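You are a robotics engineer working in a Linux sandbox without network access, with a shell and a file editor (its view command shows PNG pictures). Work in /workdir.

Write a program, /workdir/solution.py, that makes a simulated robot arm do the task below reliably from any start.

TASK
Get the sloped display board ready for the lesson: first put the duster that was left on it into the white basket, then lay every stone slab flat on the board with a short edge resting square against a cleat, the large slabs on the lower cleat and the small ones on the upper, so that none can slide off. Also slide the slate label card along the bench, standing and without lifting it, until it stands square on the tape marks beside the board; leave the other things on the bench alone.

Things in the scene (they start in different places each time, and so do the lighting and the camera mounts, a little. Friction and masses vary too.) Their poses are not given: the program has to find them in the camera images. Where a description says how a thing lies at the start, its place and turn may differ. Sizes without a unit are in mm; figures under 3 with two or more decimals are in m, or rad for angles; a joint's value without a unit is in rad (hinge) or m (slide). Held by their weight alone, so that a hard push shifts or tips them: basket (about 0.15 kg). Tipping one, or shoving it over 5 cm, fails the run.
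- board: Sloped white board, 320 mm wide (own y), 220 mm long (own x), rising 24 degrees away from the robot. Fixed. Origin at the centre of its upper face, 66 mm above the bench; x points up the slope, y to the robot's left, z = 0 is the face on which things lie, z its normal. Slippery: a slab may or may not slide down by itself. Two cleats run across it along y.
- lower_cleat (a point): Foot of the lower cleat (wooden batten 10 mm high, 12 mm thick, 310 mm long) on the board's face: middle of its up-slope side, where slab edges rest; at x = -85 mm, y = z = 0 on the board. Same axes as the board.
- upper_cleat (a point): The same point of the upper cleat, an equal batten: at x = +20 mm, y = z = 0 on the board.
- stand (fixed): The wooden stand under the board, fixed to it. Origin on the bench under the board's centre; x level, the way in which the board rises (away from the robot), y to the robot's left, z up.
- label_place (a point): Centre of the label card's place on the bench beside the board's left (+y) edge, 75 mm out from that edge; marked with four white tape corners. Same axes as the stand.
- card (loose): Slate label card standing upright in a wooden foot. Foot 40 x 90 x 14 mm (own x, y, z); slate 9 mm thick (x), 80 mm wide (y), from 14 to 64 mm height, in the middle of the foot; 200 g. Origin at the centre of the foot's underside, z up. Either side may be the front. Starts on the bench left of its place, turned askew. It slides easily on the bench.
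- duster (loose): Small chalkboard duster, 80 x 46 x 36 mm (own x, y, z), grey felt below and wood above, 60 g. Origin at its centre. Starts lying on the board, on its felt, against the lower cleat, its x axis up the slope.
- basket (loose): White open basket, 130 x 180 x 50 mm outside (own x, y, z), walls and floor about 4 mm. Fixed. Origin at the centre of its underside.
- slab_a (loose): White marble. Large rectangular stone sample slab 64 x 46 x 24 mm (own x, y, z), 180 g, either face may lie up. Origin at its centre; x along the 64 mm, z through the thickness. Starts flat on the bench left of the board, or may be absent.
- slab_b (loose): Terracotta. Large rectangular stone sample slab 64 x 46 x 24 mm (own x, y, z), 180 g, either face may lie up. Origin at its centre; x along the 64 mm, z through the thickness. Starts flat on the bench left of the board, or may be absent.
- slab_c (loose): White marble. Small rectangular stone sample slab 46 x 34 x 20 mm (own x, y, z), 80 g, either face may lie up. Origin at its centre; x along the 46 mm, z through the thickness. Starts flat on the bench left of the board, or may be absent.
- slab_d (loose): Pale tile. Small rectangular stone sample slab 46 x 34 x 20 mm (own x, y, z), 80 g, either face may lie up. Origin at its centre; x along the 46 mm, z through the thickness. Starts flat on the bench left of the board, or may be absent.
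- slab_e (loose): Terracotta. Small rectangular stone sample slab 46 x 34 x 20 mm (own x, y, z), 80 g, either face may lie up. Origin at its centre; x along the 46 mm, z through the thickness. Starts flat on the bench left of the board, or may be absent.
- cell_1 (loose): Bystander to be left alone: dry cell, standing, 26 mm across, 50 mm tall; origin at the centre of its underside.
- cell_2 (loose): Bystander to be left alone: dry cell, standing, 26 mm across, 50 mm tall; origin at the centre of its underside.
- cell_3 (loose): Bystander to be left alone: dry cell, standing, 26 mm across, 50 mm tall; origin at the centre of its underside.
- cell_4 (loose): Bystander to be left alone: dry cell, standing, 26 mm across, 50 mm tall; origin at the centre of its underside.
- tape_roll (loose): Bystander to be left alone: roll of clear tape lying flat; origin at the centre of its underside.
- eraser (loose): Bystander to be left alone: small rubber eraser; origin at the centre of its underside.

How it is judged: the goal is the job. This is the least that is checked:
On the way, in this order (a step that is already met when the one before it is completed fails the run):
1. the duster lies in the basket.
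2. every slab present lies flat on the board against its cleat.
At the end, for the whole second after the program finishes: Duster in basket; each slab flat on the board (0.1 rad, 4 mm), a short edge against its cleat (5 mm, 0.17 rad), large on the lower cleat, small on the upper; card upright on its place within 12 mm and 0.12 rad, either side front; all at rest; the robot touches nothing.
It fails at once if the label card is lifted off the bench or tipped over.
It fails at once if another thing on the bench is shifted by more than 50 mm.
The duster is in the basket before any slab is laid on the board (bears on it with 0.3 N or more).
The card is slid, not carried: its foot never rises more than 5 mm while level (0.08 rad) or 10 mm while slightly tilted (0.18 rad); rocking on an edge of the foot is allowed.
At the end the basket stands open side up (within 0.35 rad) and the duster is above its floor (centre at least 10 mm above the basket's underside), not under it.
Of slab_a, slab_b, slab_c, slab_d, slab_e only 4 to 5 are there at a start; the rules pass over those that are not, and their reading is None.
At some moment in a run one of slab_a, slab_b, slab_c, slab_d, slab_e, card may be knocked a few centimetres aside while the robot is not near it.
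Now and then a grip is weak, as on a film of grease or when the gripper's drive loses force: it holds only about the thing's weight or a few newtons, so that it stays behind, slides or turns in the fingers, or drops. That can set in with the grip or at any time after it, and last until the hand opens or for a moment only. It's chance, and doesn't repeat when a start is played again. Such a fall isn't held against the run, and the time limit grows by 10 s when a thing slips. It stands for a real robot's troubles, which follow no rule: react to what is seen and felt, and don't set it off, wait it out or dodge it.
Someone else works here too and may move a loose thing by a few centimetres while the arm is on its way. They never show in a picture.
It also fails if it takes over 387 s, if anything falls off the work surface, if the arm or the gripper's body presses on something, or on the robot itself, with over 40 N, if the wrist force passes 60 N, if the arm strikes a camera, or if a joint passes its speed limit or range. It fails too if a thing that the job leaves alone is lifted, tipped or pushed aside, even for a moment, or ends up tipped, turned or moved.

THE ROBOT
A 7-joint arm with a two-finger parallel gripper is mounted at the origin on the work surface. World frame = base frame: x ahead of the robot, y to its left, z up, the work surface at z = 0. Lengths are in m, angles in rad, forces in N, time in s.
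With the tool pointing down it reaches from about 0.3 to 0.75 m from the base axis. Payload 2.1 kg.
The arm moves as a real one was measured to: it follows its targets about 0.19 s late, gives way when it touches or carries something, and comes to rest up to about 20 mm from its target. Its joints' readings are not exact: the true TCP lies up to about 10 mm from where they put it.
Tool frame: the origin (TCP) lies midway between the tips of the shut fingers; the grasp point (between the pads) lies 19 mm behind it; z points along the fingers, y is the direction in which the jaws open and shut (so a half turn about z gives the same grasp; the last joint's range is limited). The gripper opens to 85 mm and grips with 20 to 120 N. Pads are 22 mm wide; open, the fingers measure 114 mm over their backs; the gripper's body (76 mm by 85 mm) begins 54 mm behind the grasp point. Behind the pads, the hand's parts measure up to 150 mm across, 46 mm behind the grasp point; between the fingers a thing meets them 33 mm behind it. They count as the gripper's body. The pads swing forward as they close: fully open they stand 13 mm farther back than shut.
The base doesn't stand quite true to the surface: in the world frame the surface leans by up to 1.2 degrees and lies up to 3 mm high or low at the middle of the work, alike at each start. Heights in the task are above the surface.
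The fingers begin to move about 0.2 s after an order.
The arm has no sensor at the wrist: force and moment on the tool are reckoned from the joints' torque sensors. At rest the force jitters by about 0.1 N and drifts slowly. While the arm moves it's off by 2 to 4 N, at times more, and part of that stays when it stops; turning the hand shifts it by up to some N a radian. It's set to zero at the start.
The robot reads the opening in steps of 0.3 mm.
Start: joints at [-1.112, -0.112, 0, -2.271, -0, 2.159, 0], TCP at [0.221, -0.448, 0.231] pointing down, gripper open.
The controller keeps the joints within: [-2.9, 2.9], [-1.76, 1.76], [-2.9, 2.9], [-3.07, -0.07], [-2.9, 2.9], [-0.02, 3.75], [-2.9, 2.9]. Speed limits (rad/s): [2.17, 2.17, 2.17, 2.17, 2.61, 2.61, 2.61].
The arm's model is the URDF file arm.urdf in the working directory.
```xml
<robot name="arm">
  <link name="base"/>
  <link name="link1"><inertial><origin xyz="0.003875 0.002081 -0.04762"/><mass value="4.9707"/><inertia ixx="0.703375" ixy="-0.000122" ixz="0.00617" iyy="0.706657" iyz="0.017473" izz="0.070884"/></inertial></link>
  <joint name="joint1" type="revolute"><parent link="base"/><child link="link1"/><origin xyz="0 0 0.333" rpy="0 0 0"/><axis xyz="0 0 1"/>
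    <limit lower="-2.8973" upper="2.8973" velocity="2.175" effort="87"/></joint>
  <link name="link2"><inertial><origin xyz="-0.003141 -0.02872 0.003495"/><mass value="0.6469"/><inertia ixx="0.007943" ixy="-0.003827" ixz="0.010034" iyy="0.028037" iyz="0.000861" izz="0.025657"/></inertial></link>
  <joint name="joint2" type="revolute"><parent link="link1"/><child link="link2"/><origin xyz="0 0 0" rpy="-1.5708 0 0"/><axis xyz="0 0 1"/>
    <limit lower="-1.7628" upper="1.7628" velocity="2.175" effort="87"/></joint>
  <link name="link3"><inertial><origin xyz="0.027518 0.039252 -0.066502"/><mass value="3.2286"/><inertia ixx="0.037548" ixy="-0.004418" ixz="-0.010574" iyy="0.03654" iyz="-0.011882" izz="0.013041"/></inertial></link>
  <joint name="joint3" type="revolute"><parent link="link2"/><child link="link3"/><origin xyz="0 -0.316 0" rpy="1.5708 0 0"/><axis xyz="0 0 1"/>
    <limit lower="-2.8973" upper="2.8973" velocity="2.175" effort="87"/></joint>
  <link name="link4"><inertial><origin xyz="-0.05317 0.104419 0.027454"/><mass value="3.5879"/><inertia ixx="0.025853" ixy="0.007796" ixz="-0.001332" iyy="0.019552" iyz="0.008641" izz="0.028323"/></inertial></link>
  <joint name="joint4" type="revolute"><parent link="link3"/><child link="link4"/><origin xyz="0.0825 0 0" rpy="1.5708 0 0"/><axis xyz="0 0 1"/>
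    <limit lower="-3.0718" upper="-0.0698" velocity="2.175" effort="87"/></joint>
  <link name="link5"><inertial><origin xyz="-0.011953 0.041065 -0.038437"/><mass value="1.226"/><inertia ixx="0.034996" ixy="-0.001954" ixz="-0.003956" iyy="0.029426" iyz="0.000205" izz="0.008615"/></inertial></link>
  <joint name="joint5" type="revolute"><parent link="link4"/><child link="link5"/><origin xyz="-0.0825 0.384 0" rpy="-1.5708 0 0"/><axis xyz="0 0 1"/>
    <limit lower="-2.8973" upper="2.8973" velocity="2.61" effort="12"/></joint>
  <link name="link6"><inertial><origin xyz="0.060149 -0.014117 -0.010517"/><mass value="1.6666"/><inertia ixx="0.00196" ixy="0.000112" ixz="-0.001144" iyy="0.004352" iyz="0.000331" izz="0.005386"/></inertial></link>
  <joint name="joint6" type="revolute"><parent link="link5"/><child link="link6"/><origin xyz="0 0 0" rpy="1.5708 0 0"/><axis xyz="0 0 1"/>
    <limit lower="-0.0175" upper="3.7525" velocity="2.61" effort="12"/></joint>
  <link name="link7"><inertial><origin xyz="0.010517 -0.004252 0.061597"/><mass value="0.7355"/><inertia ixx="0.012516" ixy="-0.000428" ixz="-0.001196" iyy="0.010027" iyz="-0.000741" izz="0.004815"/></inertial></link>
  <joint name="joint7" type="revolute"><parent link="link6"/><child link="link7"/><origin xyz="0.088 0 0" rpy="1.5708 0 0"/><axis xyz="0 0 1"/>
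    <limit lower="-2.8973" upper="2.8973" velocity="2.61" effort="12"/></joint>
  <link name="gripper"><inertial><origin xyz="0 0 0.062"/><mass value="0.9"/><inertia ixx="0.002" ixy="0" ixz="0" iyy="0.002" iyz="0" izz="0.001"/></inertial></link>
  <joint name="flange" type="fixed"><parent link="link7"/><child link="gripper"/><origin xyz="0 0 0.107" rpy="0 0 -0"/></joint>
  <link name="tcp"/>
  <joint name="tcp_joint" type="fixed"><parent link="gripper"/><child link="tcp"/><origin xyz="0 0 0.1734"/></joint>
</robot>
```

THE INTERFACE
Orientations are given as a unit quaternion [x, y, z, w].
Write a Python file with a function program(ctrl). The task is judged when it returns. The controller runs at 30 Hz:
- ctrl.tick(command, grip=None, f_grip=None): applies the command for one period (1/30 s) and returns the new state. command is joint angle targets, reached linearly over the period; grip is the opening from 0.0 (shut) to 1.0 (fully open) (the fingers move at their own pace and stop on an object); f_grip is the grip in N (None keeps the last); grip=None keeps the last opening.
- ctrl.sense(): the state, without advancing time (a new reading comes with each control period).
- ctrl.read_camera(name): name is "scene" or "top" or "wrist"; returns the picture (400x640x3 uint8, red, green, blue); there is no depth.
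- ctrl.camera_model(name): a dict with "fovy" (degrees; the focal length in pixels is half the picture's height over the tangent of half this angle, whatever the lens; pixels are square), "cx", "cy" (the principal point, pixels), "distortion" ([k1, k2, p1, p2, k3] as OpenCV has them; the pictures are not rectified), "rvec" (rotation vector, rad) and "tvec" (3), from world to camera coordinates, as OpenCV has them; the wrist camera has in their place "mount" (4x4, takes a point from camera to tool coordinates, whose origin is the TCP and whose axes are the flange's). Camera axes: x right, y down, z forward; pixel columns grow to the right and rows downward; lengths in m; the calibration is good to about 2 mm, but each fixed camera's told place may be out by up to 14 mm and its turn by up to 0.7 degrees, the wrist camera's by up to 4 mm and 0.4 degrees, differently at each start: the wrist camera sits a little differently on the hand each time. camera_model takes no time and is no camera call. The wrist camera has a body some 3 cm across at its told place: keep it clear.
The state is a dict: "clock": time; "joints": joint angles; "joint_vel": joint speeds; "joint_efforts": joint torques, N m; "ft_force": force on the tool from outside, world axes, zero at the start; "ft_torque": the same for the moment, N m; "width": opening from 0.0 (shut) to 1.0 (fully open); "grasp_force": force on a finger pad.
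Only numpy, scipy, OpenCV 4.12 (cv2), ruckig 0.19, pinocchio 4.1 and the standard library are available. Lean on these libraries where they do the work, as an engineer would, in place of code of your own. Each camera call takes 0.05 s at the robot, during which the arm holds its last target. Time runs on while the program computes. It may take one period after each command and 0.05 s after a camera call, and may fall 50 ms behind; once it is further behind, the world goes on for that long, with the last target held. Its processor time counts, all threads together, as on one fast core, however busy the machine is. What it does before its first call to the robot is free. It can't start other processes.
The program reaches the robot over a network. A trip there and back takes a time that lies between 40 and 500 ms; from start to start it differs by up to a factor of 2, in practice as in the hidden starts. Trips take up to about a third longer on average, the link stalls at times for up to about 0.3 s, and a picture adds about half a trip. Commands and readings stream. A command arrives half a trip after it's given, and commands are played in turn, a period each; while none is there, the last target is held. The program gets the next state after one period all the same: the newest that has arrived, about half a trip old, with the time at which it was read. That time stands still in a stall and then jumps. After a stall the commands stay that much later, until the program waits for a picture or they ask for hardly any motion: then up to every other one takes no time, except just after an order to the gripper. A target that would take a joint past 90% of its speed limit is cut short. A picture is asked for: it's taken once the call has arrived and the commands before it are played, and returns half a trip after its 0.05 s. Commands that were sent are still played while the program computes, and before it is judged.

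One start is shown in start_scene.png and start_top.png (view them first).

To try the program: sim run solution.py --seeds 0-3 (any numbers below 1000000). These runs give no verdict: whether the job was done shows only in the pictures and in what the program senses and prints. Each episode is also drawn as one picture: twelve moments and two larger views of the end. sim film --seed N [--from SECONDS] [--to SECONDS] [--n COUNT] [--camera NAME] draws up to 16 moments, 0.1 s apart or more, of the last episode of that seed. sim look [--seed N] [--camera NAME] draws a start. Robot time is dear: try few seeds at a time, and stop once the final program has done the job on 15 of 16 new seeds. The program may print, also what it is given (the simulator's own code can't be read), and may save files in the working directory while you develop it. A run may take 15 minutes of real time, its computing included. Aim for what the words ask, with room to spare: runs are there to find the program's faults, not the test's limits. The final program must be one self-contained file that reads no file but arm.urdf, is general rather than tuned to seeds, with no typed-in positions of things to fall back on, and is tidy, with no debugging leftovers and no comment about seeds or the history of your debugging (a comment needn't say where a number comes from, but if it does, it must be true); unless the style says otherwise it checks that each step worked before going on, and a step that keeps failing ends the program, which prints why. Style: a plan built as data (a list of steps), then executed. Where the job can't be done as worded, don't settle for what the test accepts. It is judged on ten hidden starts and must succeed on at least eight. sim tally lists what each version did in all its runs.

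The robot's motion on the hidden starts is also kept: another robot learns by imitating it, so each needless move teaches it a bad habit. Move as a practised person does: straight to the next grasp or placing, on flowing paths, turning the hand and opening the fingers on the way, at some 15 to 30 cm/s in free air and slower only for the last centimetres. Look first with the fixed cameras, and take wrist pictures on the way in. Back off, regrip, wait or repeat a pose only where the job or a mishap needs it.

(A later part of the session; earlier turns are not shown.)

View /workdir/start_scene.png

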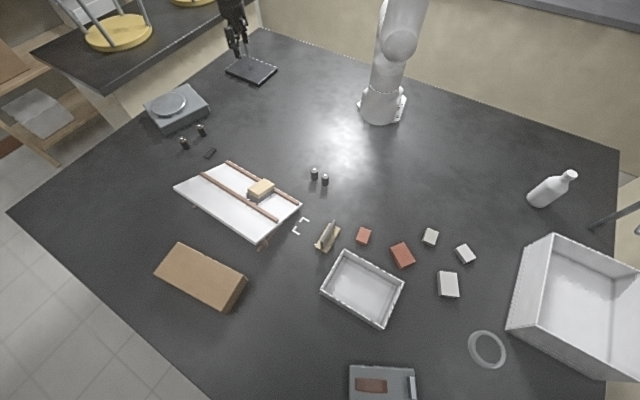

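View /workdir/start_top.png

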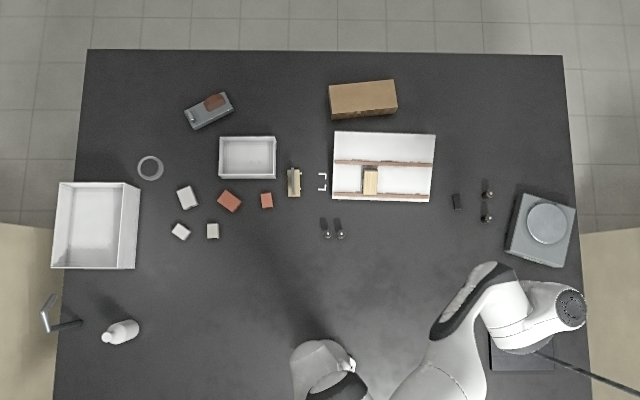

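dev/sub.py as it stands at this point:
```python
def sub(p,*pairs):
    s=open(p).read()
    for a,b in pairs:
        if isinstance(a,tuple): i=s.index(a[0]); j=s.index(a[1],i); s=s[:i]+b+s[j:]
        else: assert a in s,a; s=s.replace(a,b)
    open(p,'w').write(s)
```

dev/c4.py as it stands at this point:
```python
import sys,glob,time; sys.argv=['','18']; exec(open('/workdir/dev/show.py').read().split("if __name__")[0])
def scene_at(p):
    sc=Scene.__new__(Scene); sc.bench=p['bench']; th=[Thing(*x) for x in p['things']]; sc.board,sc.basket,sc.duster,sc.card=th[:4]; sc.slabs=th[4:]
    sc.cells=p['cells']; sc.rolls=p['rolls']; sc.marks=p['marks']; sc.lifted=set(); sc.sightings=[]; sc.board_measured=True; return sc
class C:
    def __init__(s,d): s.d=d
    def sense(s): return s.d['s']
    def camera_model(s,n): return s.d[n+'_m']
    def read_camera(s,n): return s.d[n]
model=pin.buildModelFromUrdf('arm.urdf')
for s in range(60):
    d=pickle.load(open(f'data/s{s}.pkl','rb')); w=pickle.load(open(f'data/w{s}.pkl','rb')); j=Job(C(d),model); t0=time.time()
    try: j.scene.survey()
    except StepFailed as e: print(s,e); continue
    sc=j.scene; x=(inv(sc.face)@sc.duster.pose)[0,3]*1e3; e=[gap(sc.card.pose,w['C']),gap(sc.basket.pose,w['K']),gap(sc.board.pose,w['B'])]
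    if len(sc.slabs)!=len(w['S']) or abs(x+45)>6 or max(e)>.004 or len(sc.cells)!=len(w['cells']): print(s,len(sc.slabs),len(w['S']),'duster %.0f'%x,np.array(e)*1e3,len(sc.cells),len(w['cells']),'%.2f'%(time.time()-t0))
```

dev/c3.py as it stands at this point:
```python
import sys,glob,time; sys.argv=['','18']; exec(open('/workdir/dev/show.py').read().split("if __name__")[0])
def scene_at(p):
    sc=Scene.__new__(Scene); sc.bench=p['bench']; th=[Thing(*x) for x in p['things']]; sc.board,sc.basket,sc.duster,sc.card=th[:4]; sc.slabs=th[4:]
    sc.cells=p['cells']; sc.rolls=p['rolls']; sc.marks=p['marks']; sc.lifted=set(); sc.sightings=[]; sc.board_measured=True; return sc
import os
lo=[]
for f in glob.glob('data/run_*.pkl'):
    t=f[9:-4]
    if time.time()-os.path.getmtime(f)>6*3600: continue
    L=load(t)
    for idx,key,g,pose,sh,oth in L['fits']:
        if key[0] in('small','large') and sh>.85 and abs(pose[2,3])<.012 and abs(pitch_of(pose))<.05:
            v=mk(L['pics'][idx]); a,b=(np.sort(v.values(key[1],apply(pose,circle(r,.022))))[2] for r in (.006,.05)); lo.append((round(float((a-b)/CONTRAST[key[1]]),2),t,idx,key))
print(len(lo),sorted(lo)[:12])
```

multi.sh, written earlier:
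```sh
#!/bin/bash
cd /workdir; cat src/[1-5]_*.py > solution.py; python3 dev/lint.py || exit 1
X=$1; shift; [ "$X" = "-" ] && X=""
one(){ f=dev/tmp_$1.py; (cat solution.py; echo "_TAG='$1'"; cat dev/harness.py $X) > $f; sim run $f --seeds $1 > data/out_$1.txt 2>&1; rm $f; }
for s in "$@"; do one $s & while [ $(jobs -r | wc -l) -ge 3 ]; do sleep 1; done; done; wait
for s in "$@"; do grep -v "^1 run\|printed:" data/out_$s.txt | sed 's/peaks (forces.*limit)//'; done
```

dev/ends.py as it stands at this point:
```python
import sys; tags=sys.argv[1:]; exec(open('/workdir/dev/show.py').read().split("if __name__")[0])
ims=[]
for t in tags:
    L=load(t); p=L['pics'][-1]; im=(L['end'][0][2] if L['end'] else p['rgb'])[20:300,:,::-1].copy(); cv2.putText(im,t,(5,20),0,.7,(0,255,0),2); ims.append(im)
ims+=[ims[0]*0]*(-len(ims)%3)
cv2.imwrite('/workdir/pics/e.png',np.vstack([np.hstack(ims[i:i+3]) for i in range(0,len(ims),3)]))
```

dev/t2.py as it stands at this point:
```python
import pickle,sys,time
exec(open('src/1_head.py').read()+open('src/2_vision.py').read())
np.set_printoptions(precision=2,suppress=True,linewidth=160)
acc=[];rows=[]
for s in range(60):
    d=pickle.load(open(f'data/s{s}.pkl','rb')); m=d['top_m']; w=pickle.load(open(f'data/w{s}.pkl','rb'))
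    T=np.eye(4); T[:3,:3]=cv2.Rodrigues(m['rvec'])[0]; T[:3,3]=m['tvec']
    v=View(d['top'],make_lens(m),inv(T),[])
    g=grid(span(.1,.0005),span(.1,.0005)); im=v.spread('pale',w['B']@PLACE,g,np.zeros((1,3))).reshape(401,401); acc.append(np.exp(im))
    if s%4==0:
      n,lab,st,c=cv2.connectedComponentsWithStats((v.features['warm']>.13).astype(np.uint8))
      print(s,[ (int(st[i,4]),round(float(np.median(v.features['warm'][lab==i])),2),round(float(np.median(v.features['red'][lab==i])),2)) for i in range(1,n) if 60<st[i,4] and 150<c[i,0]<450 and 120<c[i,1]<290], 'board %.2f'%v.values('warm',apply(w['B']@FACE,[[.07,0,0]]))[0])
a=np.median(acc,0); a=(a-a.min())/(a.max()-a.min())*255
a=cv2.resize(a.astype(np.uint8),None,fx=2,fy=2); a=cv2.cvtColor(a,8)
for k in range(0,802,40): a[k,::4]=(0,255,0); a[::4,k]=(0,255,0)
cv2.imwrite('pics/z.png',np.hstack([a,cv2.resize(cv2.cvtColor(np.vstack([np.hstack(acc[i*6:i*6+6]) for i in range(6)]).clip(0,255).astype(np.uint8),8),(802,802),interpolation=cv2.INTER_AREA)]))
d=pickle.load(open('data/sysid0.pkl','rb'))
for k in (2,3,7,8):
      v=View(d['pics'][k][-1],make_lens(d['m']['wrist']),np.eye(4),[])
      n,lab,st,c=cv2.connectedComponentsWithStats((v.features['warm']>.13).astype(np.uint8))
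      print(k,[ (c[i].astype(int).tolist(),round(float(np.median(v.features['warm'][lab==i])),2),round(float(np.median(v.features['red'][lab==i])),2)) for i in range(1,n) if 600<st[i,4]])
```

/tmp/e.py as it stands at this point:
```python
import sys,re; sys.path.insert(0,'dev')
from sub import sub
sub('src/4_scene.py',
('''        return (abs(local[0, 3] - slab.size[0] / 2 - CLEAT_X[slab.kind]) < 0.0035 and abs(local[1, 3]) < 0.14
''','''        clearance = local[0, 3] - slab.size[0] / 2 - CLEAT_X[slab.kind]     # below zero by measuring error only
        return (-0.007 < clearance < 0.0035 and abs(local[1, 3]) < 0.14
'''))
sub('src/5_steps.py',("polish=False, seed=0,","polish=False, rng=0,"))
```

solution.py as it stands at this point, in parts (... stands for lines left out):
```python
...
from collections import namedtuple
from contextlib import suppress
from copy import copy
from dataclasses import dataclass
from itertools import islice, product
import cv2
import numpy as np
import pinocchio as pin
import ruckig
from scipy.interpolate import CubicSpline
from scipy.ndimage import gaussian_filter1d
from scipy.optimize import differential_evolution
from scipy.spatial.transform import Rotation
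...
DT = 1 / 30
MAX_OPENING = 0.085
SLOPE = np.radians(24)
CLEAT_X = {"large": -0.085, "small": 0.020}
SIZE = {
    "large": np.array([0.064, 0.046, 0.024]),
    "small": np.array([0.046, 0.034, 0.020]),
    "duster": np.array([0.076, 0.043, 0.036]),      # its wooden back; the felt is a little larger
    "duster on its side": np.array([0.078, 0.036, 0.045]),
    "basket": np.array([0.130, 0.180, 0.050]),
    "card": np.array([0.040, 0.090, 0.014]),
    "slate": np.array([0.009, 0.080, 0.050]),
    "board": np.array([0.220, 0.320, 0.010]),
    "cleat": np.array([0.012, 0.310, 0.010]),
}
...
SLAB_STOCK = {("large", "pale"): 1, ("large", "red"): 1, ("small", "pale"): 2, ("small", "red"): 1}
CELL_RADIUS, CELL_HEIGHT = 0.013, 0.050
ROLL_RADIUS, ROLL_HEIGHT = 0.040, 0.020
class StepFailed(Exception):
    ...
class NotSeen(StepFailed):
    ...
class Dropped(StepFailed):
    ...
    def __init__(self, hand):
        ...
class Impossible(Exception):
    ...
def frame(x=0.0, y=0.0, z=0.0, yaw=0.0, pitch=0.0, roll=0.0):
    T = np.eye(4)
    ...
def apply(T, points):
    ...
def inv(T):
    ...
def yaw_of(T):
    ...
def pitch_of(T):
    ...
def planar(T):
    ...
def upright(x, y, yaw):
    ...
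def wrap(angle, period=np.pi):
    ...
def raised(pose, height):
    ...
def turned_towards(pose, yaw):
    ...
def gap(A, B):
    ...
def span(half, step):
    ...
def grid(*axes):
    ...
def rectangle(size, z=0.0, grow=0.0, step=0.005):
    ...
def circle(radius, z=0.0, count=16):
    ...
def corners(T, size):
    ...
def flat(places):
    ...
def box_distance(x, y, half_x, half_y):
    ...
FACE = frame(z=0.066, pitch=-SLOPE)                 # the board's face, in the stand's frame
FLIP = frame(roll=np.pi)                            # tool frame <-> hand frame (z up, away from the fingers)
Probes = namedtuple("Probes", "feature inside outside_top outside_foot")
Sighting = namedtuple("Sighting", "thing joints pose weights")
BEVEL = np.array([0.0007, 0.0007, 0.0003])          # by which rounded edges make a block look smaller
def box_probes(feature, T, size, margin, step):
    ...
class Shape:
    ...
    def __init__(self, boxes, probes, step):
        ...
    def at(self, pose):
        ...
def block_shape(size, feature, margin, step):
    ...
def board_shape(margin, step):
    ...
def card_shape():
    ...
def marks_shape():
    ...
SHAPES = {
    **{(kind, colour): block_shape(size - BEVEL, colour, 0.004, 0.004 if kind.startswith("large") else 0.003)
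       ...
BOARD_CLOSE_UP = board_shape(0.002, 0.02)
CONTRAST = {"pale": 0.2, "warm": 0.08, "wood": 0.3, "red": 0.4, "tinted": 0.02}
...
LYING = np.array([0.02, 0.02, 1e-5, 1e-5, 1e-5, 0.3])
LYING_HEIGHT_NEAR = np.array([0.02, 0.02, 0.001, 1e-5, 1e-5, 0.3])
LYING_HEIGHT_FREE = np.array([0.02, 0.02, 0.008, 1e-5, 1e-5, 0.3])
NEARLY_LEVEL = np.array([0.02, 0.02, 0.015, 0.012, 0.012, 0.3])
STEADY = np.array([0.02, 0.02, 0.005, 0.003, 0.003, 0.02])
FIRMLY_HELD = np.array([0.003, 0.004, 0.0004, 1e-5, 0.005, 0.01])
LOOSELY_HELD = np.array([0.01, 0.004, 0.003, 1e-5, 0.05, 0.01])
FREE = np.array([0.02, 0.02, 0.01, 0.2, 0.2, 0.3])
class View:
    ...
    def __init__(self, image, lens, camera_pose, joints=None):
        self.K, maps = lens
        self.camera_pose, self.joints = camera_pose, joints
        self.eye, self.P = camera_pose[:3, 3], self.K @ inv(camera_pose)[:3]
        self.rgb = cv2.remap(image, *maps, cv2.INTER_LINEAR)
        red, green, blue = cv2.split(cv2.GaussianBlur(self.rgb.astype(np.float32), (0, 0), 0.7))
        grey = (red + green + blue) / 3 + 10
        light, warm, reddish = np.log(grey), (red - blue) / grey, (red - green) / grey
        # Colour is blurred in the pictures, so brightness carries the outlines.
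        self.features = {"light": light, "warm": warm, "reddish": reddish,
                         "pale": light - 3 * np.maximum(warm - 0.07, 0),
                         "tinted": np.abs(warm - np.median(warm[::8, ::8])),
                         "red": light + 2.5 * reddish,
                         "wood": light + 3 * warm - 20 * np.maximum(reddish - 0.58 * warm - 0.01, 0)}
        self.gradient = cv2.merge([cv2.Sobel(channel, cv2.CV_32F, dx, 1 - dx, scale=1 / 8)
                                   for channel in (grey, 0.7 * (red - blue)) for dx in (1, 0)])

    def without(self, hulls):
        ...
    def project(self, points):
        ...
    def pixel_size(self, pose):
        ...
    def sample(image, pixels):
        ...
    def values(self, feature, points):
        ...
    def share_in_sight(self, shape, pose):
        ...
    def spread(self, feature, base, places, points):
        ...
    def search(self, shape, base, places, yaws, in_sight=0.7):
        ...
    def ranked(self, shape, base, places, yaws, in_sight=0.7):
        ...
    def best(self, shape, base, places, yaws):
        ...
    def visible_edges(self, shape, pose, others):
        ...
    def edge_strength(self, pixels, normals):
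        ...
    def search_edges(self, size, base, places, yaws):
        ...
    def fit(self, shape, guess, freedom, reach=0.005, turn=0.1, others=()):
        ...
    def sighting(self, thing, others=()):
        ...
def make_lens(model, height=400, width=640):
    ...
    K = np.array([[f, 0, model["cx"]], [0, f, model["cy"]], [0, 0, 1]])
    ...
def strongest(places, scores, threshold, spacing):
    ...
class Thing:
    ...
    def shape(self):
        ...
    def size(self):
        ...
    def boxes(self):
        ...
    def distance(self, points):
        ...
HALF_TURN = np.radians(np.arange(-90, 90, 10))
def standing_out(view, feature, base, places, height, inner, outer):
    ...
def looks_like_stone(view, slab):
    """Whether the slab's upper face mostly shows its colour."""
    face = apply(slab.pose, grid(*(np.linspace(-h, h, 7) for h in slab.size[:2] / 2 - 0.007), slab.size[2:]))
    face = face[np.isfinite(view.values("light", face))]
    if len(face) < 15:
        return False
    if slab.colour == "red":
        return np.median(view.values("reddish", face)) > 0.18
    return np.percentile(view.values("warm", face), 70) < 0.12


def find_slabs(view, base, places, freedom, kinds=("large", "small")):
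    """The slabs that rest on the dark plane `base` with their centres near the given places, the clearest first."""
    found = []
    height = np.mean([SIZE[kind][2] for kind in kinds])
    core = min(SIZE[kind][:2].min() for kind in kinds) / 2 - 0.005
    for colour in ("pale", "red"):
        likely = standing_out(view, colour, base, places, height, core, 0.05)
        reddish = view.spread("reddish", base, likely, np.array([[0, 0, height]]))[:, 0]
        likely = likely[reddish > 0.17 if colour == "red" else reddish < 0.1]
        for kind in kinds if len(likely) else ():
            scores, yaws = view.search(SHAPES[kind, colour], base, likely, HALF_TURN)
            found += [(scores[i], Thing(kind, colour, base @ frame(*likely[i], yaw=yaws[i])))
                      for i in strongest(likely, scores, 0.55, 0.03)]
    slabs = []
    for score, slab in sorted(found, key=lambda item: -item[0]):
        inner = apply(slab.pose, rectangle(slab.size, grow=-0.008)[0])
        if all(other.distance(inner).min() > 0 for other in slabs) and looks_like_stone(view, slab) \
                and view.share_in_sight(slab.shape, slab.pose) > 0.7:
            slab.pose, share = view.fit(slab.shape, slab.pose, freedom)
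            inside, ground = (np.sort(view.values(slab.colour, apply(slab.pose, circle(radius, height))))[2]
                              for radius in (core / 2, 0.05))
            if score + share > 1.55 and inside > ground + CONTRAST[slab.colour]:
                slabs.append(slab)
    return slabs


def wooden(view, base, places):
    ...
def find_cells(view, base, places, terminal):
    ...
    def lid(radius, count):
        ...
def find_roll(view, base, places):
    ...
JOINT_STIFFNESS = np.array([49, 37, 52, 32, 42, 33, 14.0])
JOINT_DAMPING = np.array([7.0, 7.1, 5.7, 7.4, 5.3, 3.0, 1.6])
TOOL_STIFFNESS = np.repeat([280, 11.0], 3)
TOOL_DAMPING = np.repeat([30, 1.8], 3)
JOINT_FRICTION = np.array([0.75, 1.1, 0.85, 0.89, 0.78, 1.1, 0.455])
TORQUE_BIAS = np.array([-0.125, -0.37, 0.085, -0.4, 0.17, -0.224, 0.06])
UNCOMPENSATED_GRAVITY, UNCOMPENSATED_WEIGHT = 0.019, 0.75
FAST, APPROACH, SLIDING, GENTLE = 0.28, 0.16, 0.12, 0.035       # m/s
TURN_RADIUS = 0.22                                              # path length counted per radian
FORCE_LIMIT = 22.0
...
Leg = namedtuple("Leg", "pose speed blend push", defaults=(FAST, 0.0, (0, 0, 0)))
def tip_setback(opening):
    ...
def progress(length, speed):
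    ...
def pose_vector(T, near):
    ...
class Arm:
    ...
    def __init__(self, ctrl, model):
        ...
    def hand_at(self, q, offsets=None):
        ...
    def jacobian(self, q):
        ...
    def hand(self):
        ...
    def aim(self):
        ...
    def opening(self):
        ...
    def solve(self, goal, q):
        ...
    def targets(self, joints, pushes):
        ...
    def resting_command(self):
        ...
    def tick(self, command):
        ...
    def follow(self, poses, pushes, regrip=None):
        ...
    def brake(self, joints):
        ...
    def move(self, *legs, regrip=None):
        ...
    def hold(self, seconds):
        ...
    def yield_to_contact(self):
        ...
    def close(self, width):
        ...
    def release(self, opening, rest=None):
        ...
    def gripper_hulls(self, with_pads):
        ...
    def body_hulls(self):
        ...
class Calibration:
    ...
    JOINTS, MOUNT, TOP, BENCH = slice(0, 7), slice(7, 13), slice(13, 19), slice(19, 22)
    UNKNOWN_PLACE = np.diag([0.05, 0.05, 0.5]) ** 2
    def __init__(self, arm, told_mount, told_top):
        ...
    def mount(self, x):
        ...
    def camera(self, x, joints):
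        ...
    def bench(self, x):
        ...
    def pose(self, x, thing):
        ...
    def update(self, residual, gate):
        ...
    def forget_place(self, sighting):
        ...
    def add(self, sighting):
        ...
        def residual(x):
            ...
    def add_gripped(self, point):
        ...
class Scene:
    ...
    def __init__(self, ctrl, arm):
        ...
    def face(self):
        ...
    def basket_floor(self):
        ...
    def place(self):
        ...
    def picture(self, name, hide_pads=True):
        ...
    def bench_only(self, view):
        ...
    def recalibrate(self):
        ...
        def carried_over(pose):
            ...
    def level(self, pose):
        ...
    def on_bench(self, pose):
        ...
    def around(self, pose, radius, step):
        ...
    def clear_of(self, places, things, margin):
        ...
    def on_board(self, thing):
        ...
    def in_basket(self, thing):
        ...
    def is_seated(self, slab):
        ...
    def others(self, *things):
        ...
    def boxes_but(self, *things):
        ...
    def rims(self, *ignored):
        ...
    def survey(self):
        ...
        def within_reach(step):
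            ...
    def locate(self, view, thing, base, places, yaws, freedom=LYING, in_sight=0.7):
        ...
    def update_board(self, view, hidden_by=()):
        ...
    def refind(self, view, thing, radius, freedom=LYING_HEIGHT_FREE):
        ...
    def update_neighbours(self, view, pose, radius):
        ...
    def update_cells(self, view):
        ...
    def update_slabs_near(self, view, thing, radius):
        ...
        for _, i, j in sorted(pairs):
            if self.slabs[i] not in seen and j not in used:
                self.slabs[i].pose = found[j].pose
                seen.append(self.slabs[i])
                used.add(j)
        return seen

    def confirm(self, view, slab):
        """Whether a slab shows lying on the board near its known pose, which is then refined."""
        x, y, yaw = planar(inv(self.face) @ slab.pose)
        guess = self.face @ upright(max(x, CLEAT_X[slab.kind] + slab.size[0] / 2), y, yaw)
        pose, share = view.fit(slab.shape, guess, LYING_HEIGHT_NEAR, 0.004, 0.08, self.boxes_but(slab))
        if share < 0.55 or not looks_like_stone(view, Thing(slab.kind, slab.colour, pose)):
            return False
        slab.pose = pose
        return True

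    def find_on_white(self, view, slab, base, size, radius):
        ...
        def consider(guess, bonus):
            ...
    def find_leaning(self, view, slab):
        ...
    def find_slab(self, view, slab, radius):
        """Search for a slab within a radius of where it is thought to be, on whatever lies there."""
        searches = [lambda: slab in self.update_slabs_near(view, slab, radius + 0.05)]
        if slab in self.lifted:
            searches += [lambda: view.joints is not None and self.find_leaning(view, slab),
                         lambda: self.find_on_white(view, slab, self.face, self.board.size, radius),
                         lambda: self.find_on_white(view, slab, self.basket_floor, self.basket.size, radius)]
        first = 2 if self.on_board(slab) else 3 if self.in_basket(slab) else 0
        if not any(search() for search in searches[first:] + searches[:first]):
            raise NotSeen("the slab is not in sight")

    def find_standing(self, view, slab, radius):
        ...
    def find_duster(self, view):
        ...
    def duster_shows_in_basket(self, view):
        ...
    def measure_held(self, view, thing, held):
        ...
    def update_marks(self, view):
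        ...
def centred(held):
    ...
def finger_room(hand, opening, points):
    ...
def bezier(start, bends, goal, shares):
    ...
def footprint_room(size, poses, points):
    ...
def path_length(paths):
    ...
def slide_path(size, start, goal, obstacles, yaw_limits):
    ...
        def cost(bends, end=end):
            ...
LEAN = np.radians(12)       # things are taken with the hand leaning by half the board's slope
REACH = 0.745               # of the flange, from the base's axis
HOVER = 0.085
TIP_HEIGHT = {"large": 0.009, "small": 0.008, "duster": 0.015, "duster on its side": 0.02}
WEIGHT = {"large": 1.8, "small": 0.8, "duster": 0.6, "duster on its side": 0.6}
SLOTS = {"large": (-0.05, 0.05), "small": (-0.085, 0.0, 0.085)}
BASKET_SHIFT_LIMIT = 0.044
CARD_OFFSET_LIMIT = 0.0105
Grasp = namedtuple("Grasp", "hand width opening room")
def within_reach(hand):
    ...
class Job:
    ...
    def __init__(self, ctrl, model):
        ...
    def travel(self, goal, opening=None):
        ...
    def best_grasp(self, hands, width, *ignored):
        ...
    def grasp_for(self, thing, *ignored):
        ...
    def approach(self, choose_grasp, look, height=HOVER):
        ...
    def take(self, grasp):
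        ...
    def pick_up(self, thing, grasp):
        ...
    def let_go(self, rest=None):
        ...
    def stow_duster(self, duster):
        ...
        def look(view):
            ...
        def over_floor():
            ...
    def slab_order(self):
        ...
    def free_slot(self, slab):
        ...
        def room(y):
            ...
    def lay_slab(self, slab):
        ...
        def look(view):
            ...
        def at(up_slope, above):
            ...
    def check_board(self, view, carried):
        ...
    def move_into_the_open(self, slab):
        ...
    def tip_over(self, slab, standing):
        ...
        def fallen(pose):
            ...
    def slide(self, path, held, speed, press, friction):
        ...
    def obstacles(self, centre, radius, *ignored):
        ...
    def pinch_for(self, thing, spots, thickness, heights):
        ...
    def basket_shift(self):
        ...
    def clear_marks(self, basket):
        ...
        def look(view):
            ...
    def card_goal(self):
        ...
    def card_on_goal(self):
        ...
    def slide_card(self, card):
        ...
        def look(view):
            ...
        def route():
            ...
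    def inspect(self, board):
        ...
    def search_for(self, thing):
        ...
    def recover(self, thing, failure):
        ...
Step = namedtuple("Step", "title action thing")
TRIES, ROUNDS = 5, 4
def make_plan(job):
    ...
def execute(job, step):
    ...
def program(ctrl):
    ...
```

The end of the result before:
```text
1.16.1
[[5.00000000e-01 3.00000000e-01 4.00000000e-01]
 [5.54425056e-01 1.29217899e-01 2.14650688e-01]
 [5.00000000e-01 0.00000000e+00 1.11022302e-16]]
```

```bash
cd /workdir; sim run solution.py --seeds 200-203 2>&1 | sed 's/peaks (forces.*limit)//'; cat > dev/fin.py <<'E'
import sys,glob,os,cv2,numpy as np
ims=[cv2.imread(max(glob.glob(f'/workdir/pics/film_*_{s}.png'),key=os.path.getmtime))[675:] for s in sys.argv[1:]]
for im,s in zip(ims,sys.argv[1:]): cv2.putText(im,s,(100,25),0,.8,(0,255,0),2)
cv2.imwrite('/workdir/pics/e.png',np.vstack(ims))
E
python3 dev/fin.py 200 201 202 203
```

View /workdir/pics/e.png

```text
seed 200: ran (80.23 s, 1.59 s of it while the program computed)
  : {'wrist_N': 18.46, 'joint_speed': 0.57}
  printed:
    The board is ready.
seed 201: ran (76.13 s, 1.45 s of it while the program computed)
  : {'wrist_N': 15.47, 'joint_speed': 0.56}; upsets: ['slab_c knocked at 10.1 s']
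  printed:
    Trying to lay a large red slab: it slipped out of the fingers.
    The board is ready.
seed 202: ran (69.4 s, 0.99 s of it while the program computed)
  : {'wrist_N': 13.98, 'joint_speed': 0.51}; upsets: ['slab_b knocked at 31.5 s']
  printed:
    The board is ready.
seed 203: ran (83.94 s, 1.28 s of it while the program computed)
  : {'wrist_N': 13.26, 'joint_speed': 0.59}; upsets: ['basket was moved 23 mm at 8.3 s', 'card knocked at 13.7 s']
  printed:
    The board is ready.
seed 200 drawn, picture: /workdir/pics/film_113_200.png
seed 201 drawn, picture: /workdir/pics/film_113_201.png
seed 202 drawn, picture: /workdir/pics/film_113_202.png
seed 203 drawn, picture: /workdir/pics/film_113_203.png
4 run
```

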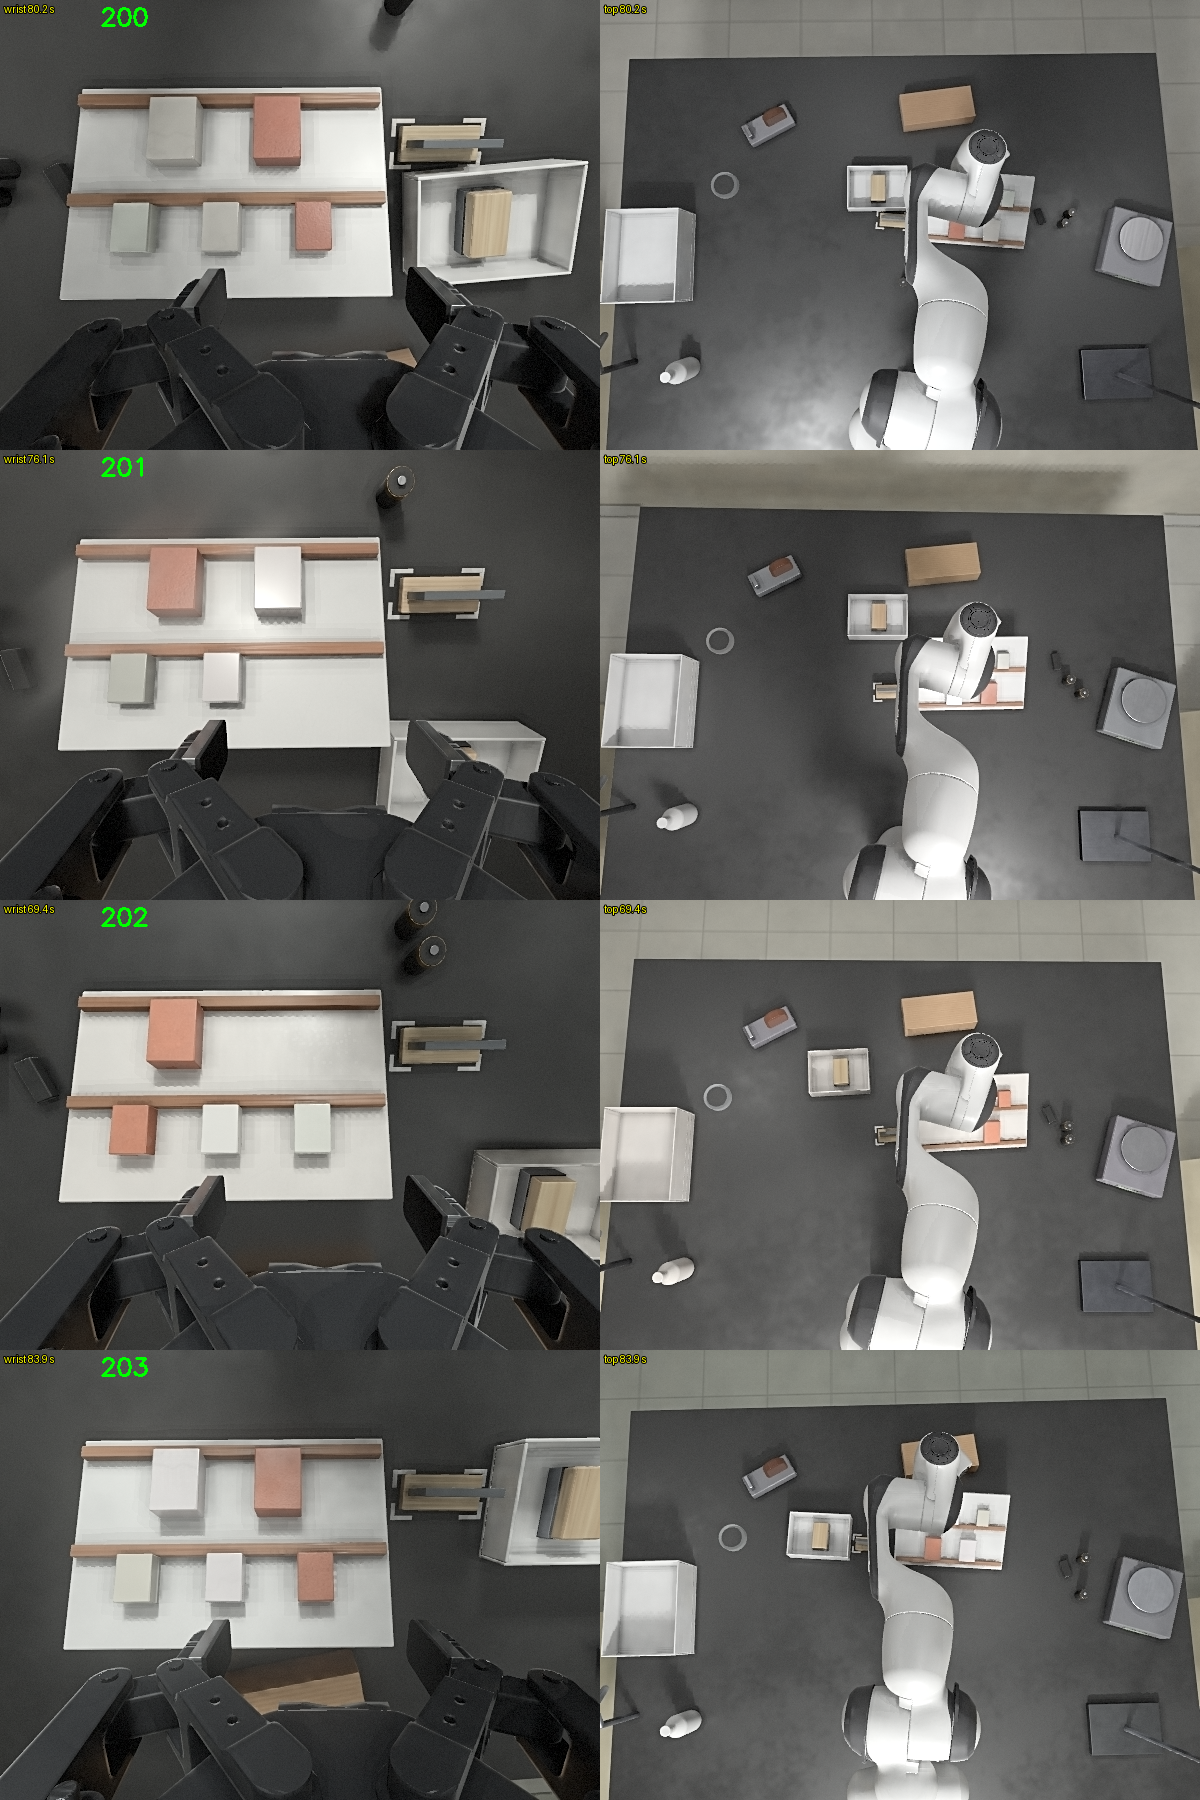

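```bash
cd /workdir; sim run solution.py --seeds 204-207 2>&1 | sed 's/peaks (forces.*limit)//' | grep -v drawn; python3 dev/fin.py 204 205 206 207
```

View /workdir/pics/e.png

```text
seed 204: ran (68.58 s, 0.97 s of it while the program computed)
  : {'wrist_N': 14.65, 'joint_speed': 0.56}; upsets: ['slab_b knocked at 22.3 s']
  printed:
    The board is ready.
seed 205: ran (70.83 s, 1.08 s of it while the program computed)
  : {'wrist_N': 15.37, 'joint_speed': 0.54}; upsets: ['basket was moved 21 mm at 8.2 s', 'slab_a knocked at 24.3 s']
  printed:
    The board is ready.
seed 206: ran (67.9 s, 1.54 s of it while the program computed)
  : {'wrist_N': 13.63, 'joint_speed': 0.56}; upsets: ['basket was moved 22 mm at 7.7 s', 'slab_d knocked at 56.9 s']
  printed:
    The board is ready.
seed 207: ran (67.68 s, 0.87 s of it while the program computed)
  : {'wrist_N': 14.59, 'joint_speed': 0.55}; upsets: ['basket was moved 16 mm at 7.2 s', 'slab_e knocked at 43.1 s']
  printed:
    Trying to lay a small red slab: the slab is not in sight.
    Trying to lay a small red slab: the slab is not in sight.
    Trying to lay a small red slab: the slab is not in sight.
    Trying to lay a small red slab: the slab is not in sight.
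    Trying to lay a small red slab: the slab is not in sight.
    Stopped: could not lay a small red slab in 5 tries.
4 run
```

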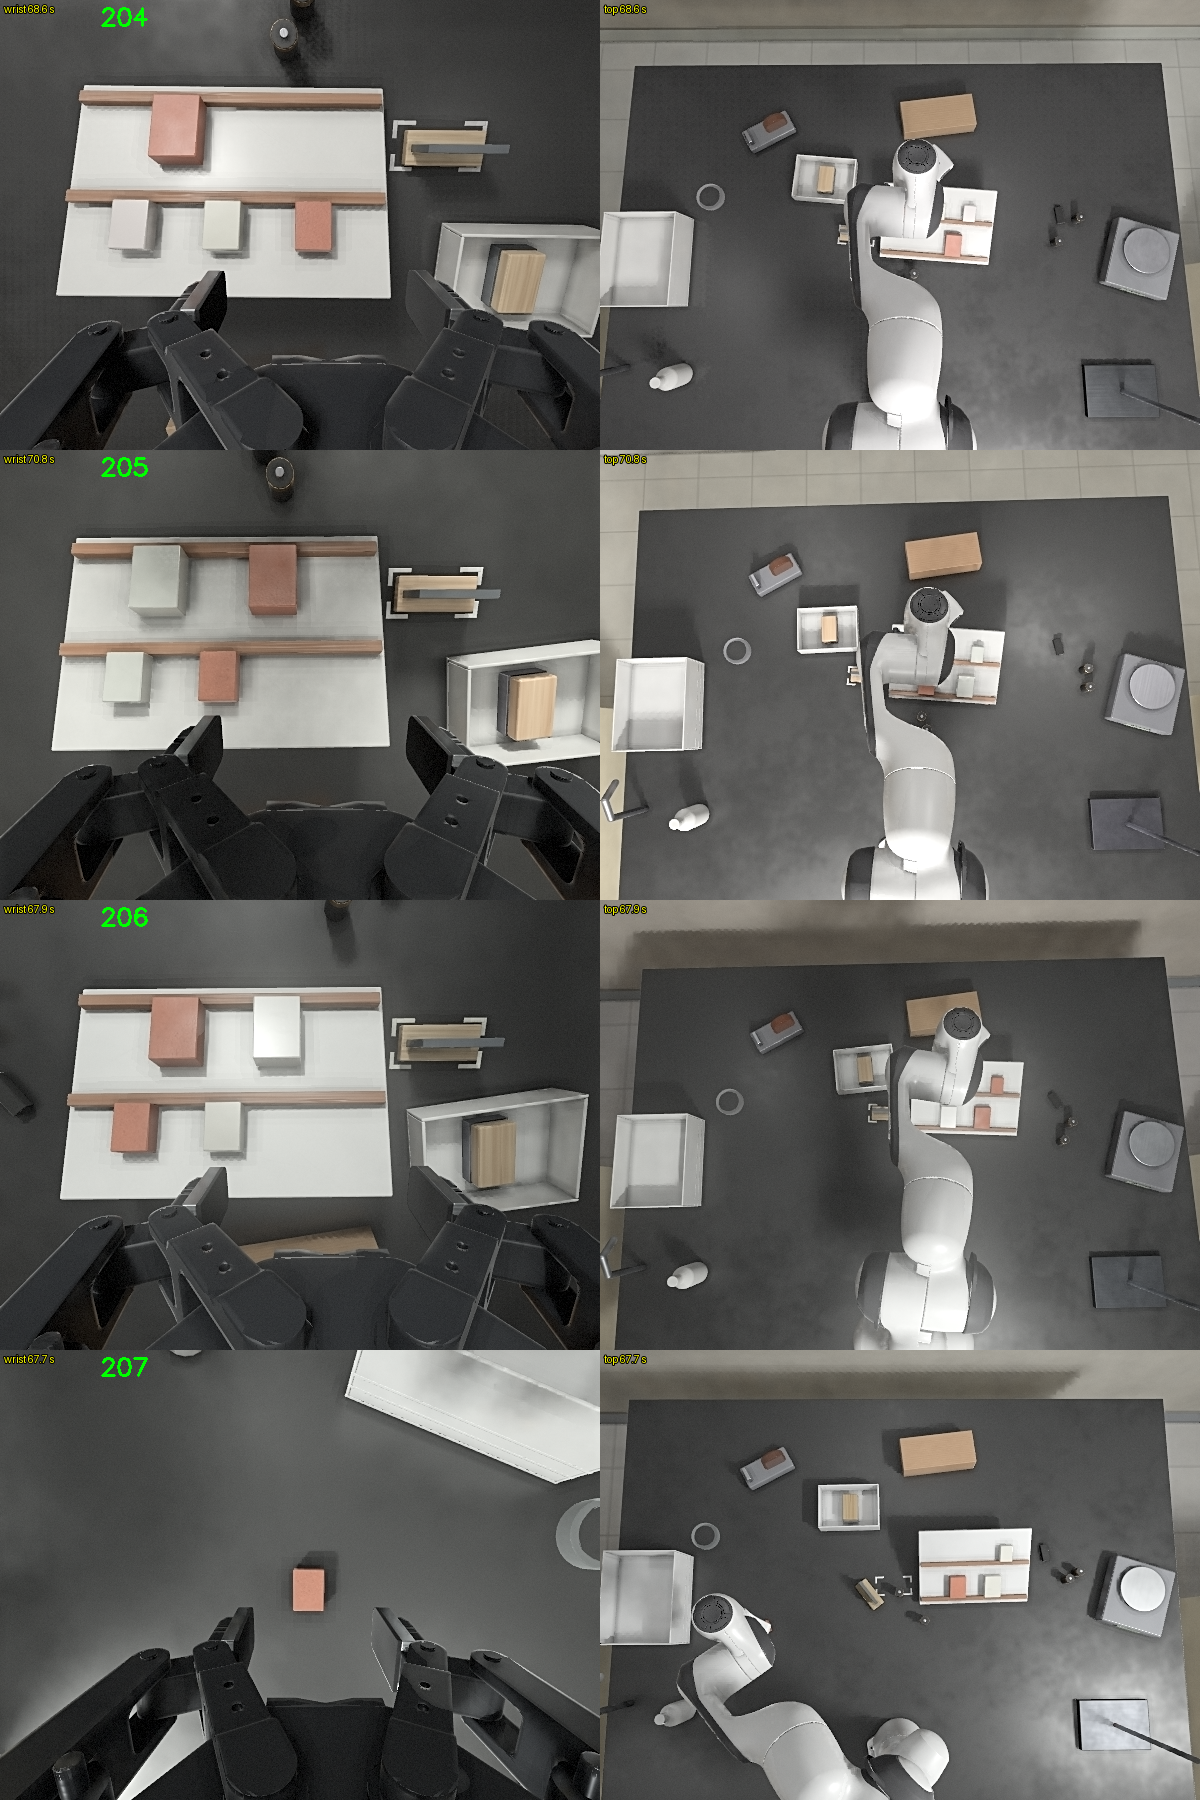

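```bash
cd /workdir; dev/multi.sh - 207; python3 dev/show.py 207 "[0,13,14,15]" | cut -c1-300
```

View /workdir/pics/v0.png

```text
seed 207: ran (68.63 s, 0.75 s of it while the program computed)
  : {'wrist_N': 13.54, 'joint_speed': 0.55}; upsets: ['basket was moved 16 mm at 7.1 s', 'slab_e knocked at 43.1 s']
    47.5 Trying to lay a small red slab: the slab is not in sight.
    51.7 Trying to lay a small red slab: the slab is not in sight.
    56.0 Trying to lay a small red slab: the slab is not in sight.
    60.2 Trying to lay a small red slab: the slab is not in sight.
    64.4 Trying to lay a small red slab: the slab is not in sight.
    64.4 Stopped: could not lay a small red slab in 5 tries.
seed 207 drawn, picture: /workdir/pics/film_118_207.png
0 0.3 err [-0.  0. -0.]  board:0.97[-1.4 -1.4 -0. ]p0.00 basket:0.90[ 2.2 -0.5  0. ]p0.00 basket:0.90[-5.8 -4.5  0. ]p0.00 duster:0.88[ 4.1 -2.1 -0. ]p0.00 duster:0.88[-3.1 -4.5 -0. ]p0.00 duster:0.87[-1.1 -5.5 -0. ]p0.00 duster:0.68[-4.2 -0.8 -0. ]p-0.00 large:0.90[0.9 0.  0. ]p-0.00 small:0.84[1.1
13 47.9 err [-0.9 -1.4 -3.1] 
14 49.9 err [-0.2  2.2  0.4]  small:1.00[-2.  -1.4 -1.4]p-0.00 large:0.45[ 5.2 -2.7  5.2]p0.00 small:0.39[-0.   1.9  1.7]p0.00
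15 52.1 err [-1.7 -2.7 -1.9] 
calib [ 0.8  0.4  3.8 -2.1 28.3 -7.4  6.1  3.   0.8 -1.   0.5  1.8  0.2  1.  -6.2  1.8  3.3 -3.3  0.4 -0.9  8.7 16.3]
```

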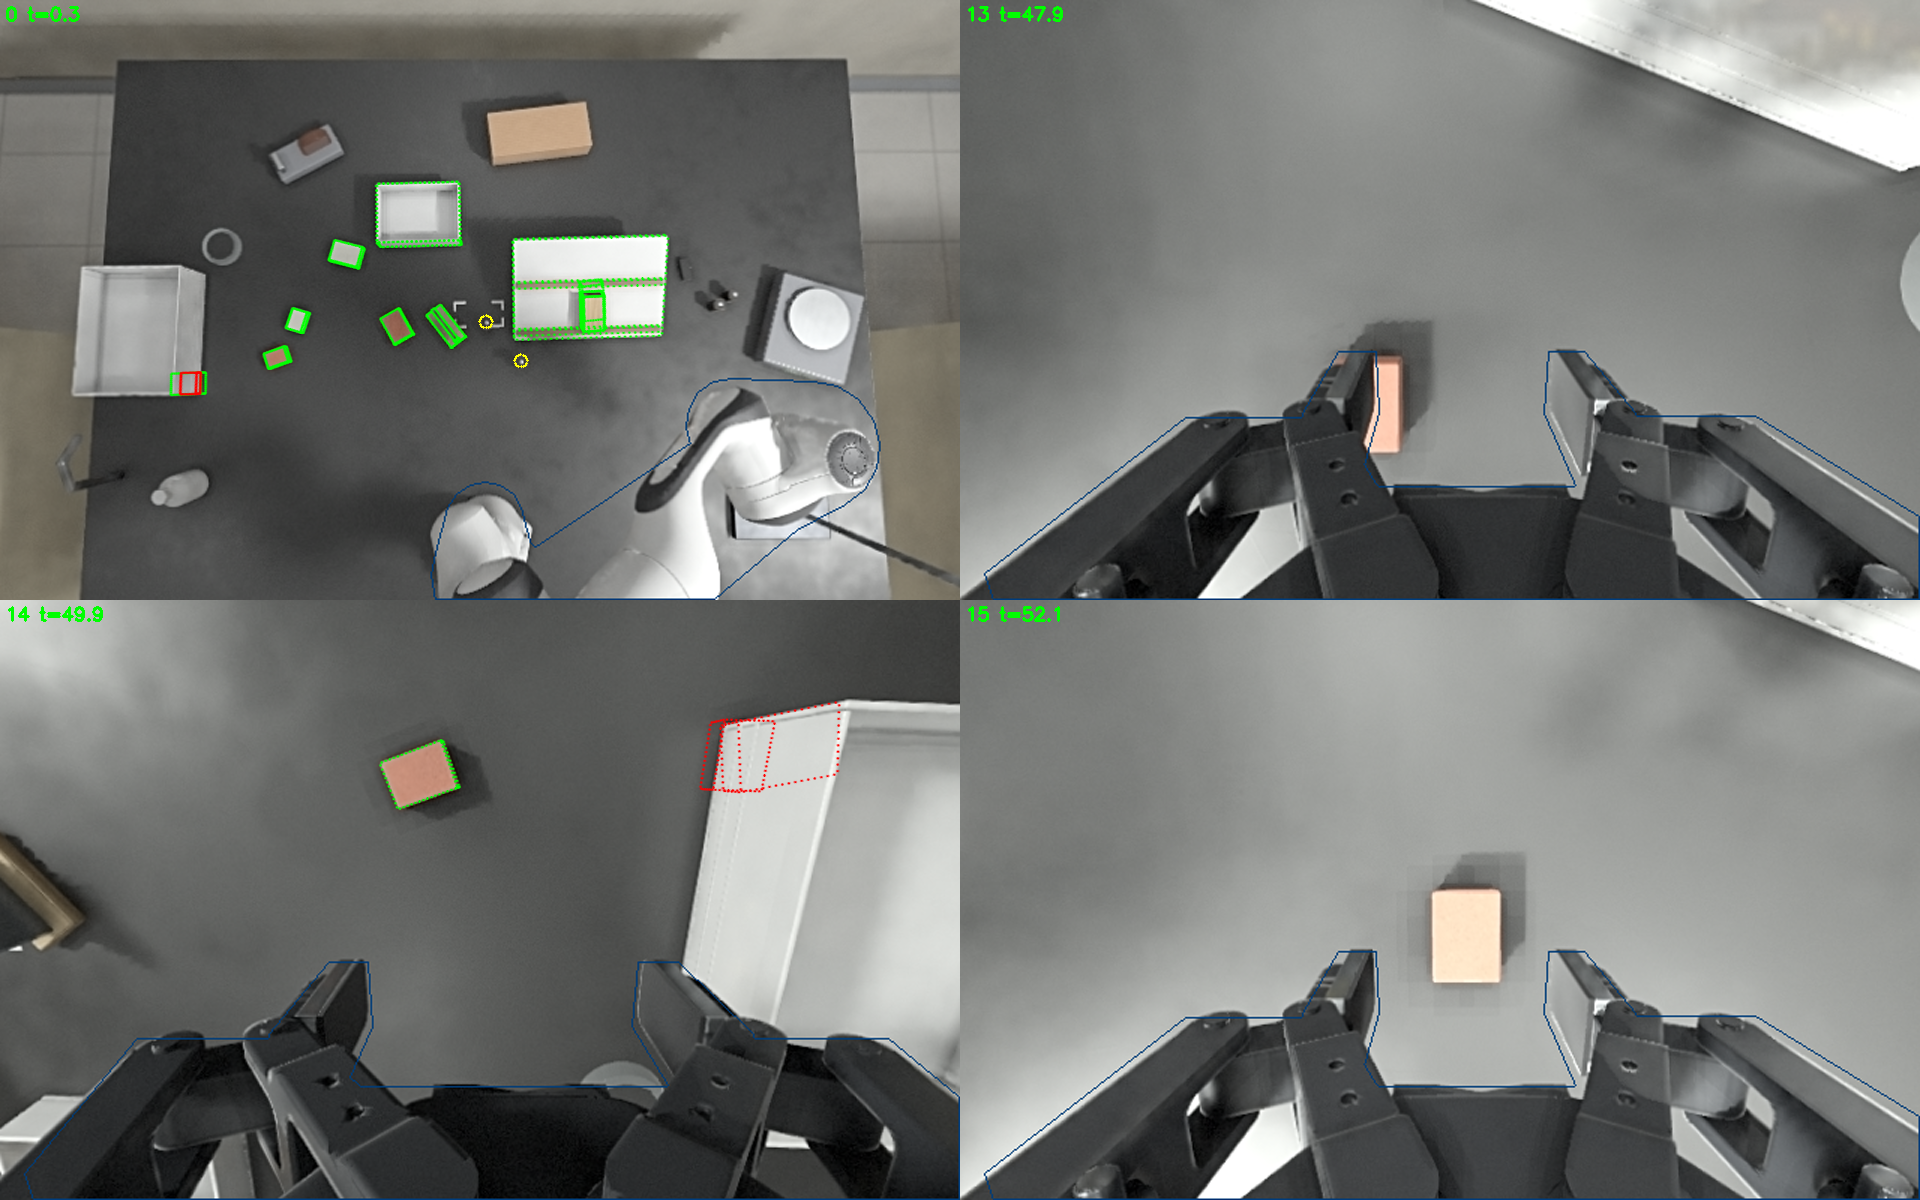

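```bash
cd /workdir; cat > /tmp/e.py <<'E'
import sys,re; sys.path.insert(0,'dev')
from sub import sub
sub('src/2_vision.py',
('''        # Colour is blurred in''','''        # Over the dark bench the picture is exposed so long that a terracotta slab's red is clipped.
        terracotta = np.where(red > 245, np.maximum(reddish, 1.5 * (warm - 0.03)), reddish)
        # Colour is blurred in'''),
('''"warm": warm, "reddish": reddish,''','''"warm": warm, "reddish": reddish, "terracotta": terracotta,'''),
('''"red": light + 2.5 * reddish''','''"red": light + 2.5 * terracotta'''),
('''np.median(view.values("reddish", face)) > 0.18''','''np.median(view.values("terracotta", face)) > 0.18'''),
('''        reddish = view.spread("reddish", base, likely''','''        reddish = view.spread("terracotta", base, likely'''))
sub('src/4_scene.py',
('''    def confirm(self''','''    def outline_shows(self, view, slab):
        """Whether a slab's edges show on the bench at its known pose, whatever the light has made of its colour."""
        pose, share = view.fit(slab.shape, self.on_bench(slab.pose), LYING_HEIGHT_FREE, 0.008)
        if share < 0.92 or self.board.distance(pose[:3, 3]) < 0.01 or self.basket.distance(pose[:3, 3]) < 0.01:
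            return False
        slab.pose = pose
        return True

    def confirm(self'''),
('''[lambda: slab in self.update_slabs_near(view, slab, radius + 0.05)]''','''[lambda: slab in self.update_slabs_near(view, slab, radius + 0.05) or self.outline_shows(view, slab)]'''))
E
python3 /tmp/e.py; cat src/[1-5]_*.py > solution.py;  awk 'length>120{print FNR": "length}' solution.py; python3 dev/c4.py | awk '$2!=$3'
cat dev/c1.py - > dev/c3.py <<'E'
import os,collections
L=load(207); print(L['pics'][15]['rgb'][225,338],L['pics'][14]['rgb'][115,305])
R=collections.defaultdict(list); means=[]
for t in [207,102,103,33,56,49,40,18,23,46,41,50,19,1,2,4]:
    L=load(t)
    for i,p in enumerate(L['pics']):
        if p['n']!='wrist': continue
        sc=scene_at(p); near=[x for x in sc.slabs+[sc.card] if gap(x.pose,p['aim'])<.025 and not sc.on_board(x) and p['aim'][2,3]>.06]
        if not near or p['state']['width']<.25: continue
        m=np.median(p['rgb'][:200]); means.append((m,t,i,near[0].kind))
        for target in (0,150,190):
            q=dict(p,rgb=np.clip(p['rgb']*max(1,target/m),0,255).astype(np.uint8)); v=mk(q); sc=scene_at(p); x=[x for x in sc.slabs+[sc.card] if gap(x.pose,near[0].pose)<1e-6][0]; p0=x.pose
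            try:
                if x is sc.card: sc.refind(v,x,.07); ok=1
                else: ok=1 if x in sc.update_slabs_near(v,x,.12) else 2 if sc.outline_shows(v,x) else 0
            except NotSeen: ok=0
            if target==0: ref=x.pose
            if ok and gap(ref,x.pose)>.003: ok=9; print('wrong',t,i,target,x.kind,x.colour,gap(ref,x.pose))
            R[x.kind=='card',x.colour,target].append(ok)
for k in sorted(R): print(k,collections.Counter(R[k]))
print(sorted(means)[-6:], sorted(m for m in means if m[3]=='card')[-3:])
E
python3 dev/c3.py
```

```text
[250 224 195] [29 23 20]
wrong 40 7 190 small pale 0.04767712507800094
(False, 'pale', 0) Counter({1: 52, 0: 1})
(False, 'pale', 150) Counter({1: 52, 0: 1})
(False, 'pale', 190) Counter({1: 51, 9: 1, 0: 1})
(False, 'red', 0) Counter({1: 35, 0: 1})
(False, 'red', 150) Counter({1: 35, 0: 1})
(False, 'red', 190) Counter({2: 23, 1: 7, 0: 6})
(True, 'wood', 0) Counter({1: 16})
(True, 'wood', 150) Counter({1: 16})
(True, 'wood', 190) Counter({1: 15, 0: 1})
[(np.float64(150.0), 207, 17, 'small'), (np.float64(150.0), 207, 19, 'small'), (np.float64(150.0), 207, 21, 'small'), (np.float64(157.0), 1, 17, 'small'), (np.float64(158.0), 23, 13, 'small'), (np.float64(167.0), 23, 14, 'small')] [(np.float64(120.0), 33, 19, 'card'), (np.float64(121.0), 41, 19, 'card'), (np.float64(143.0), 46, 17, 'card')]
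```

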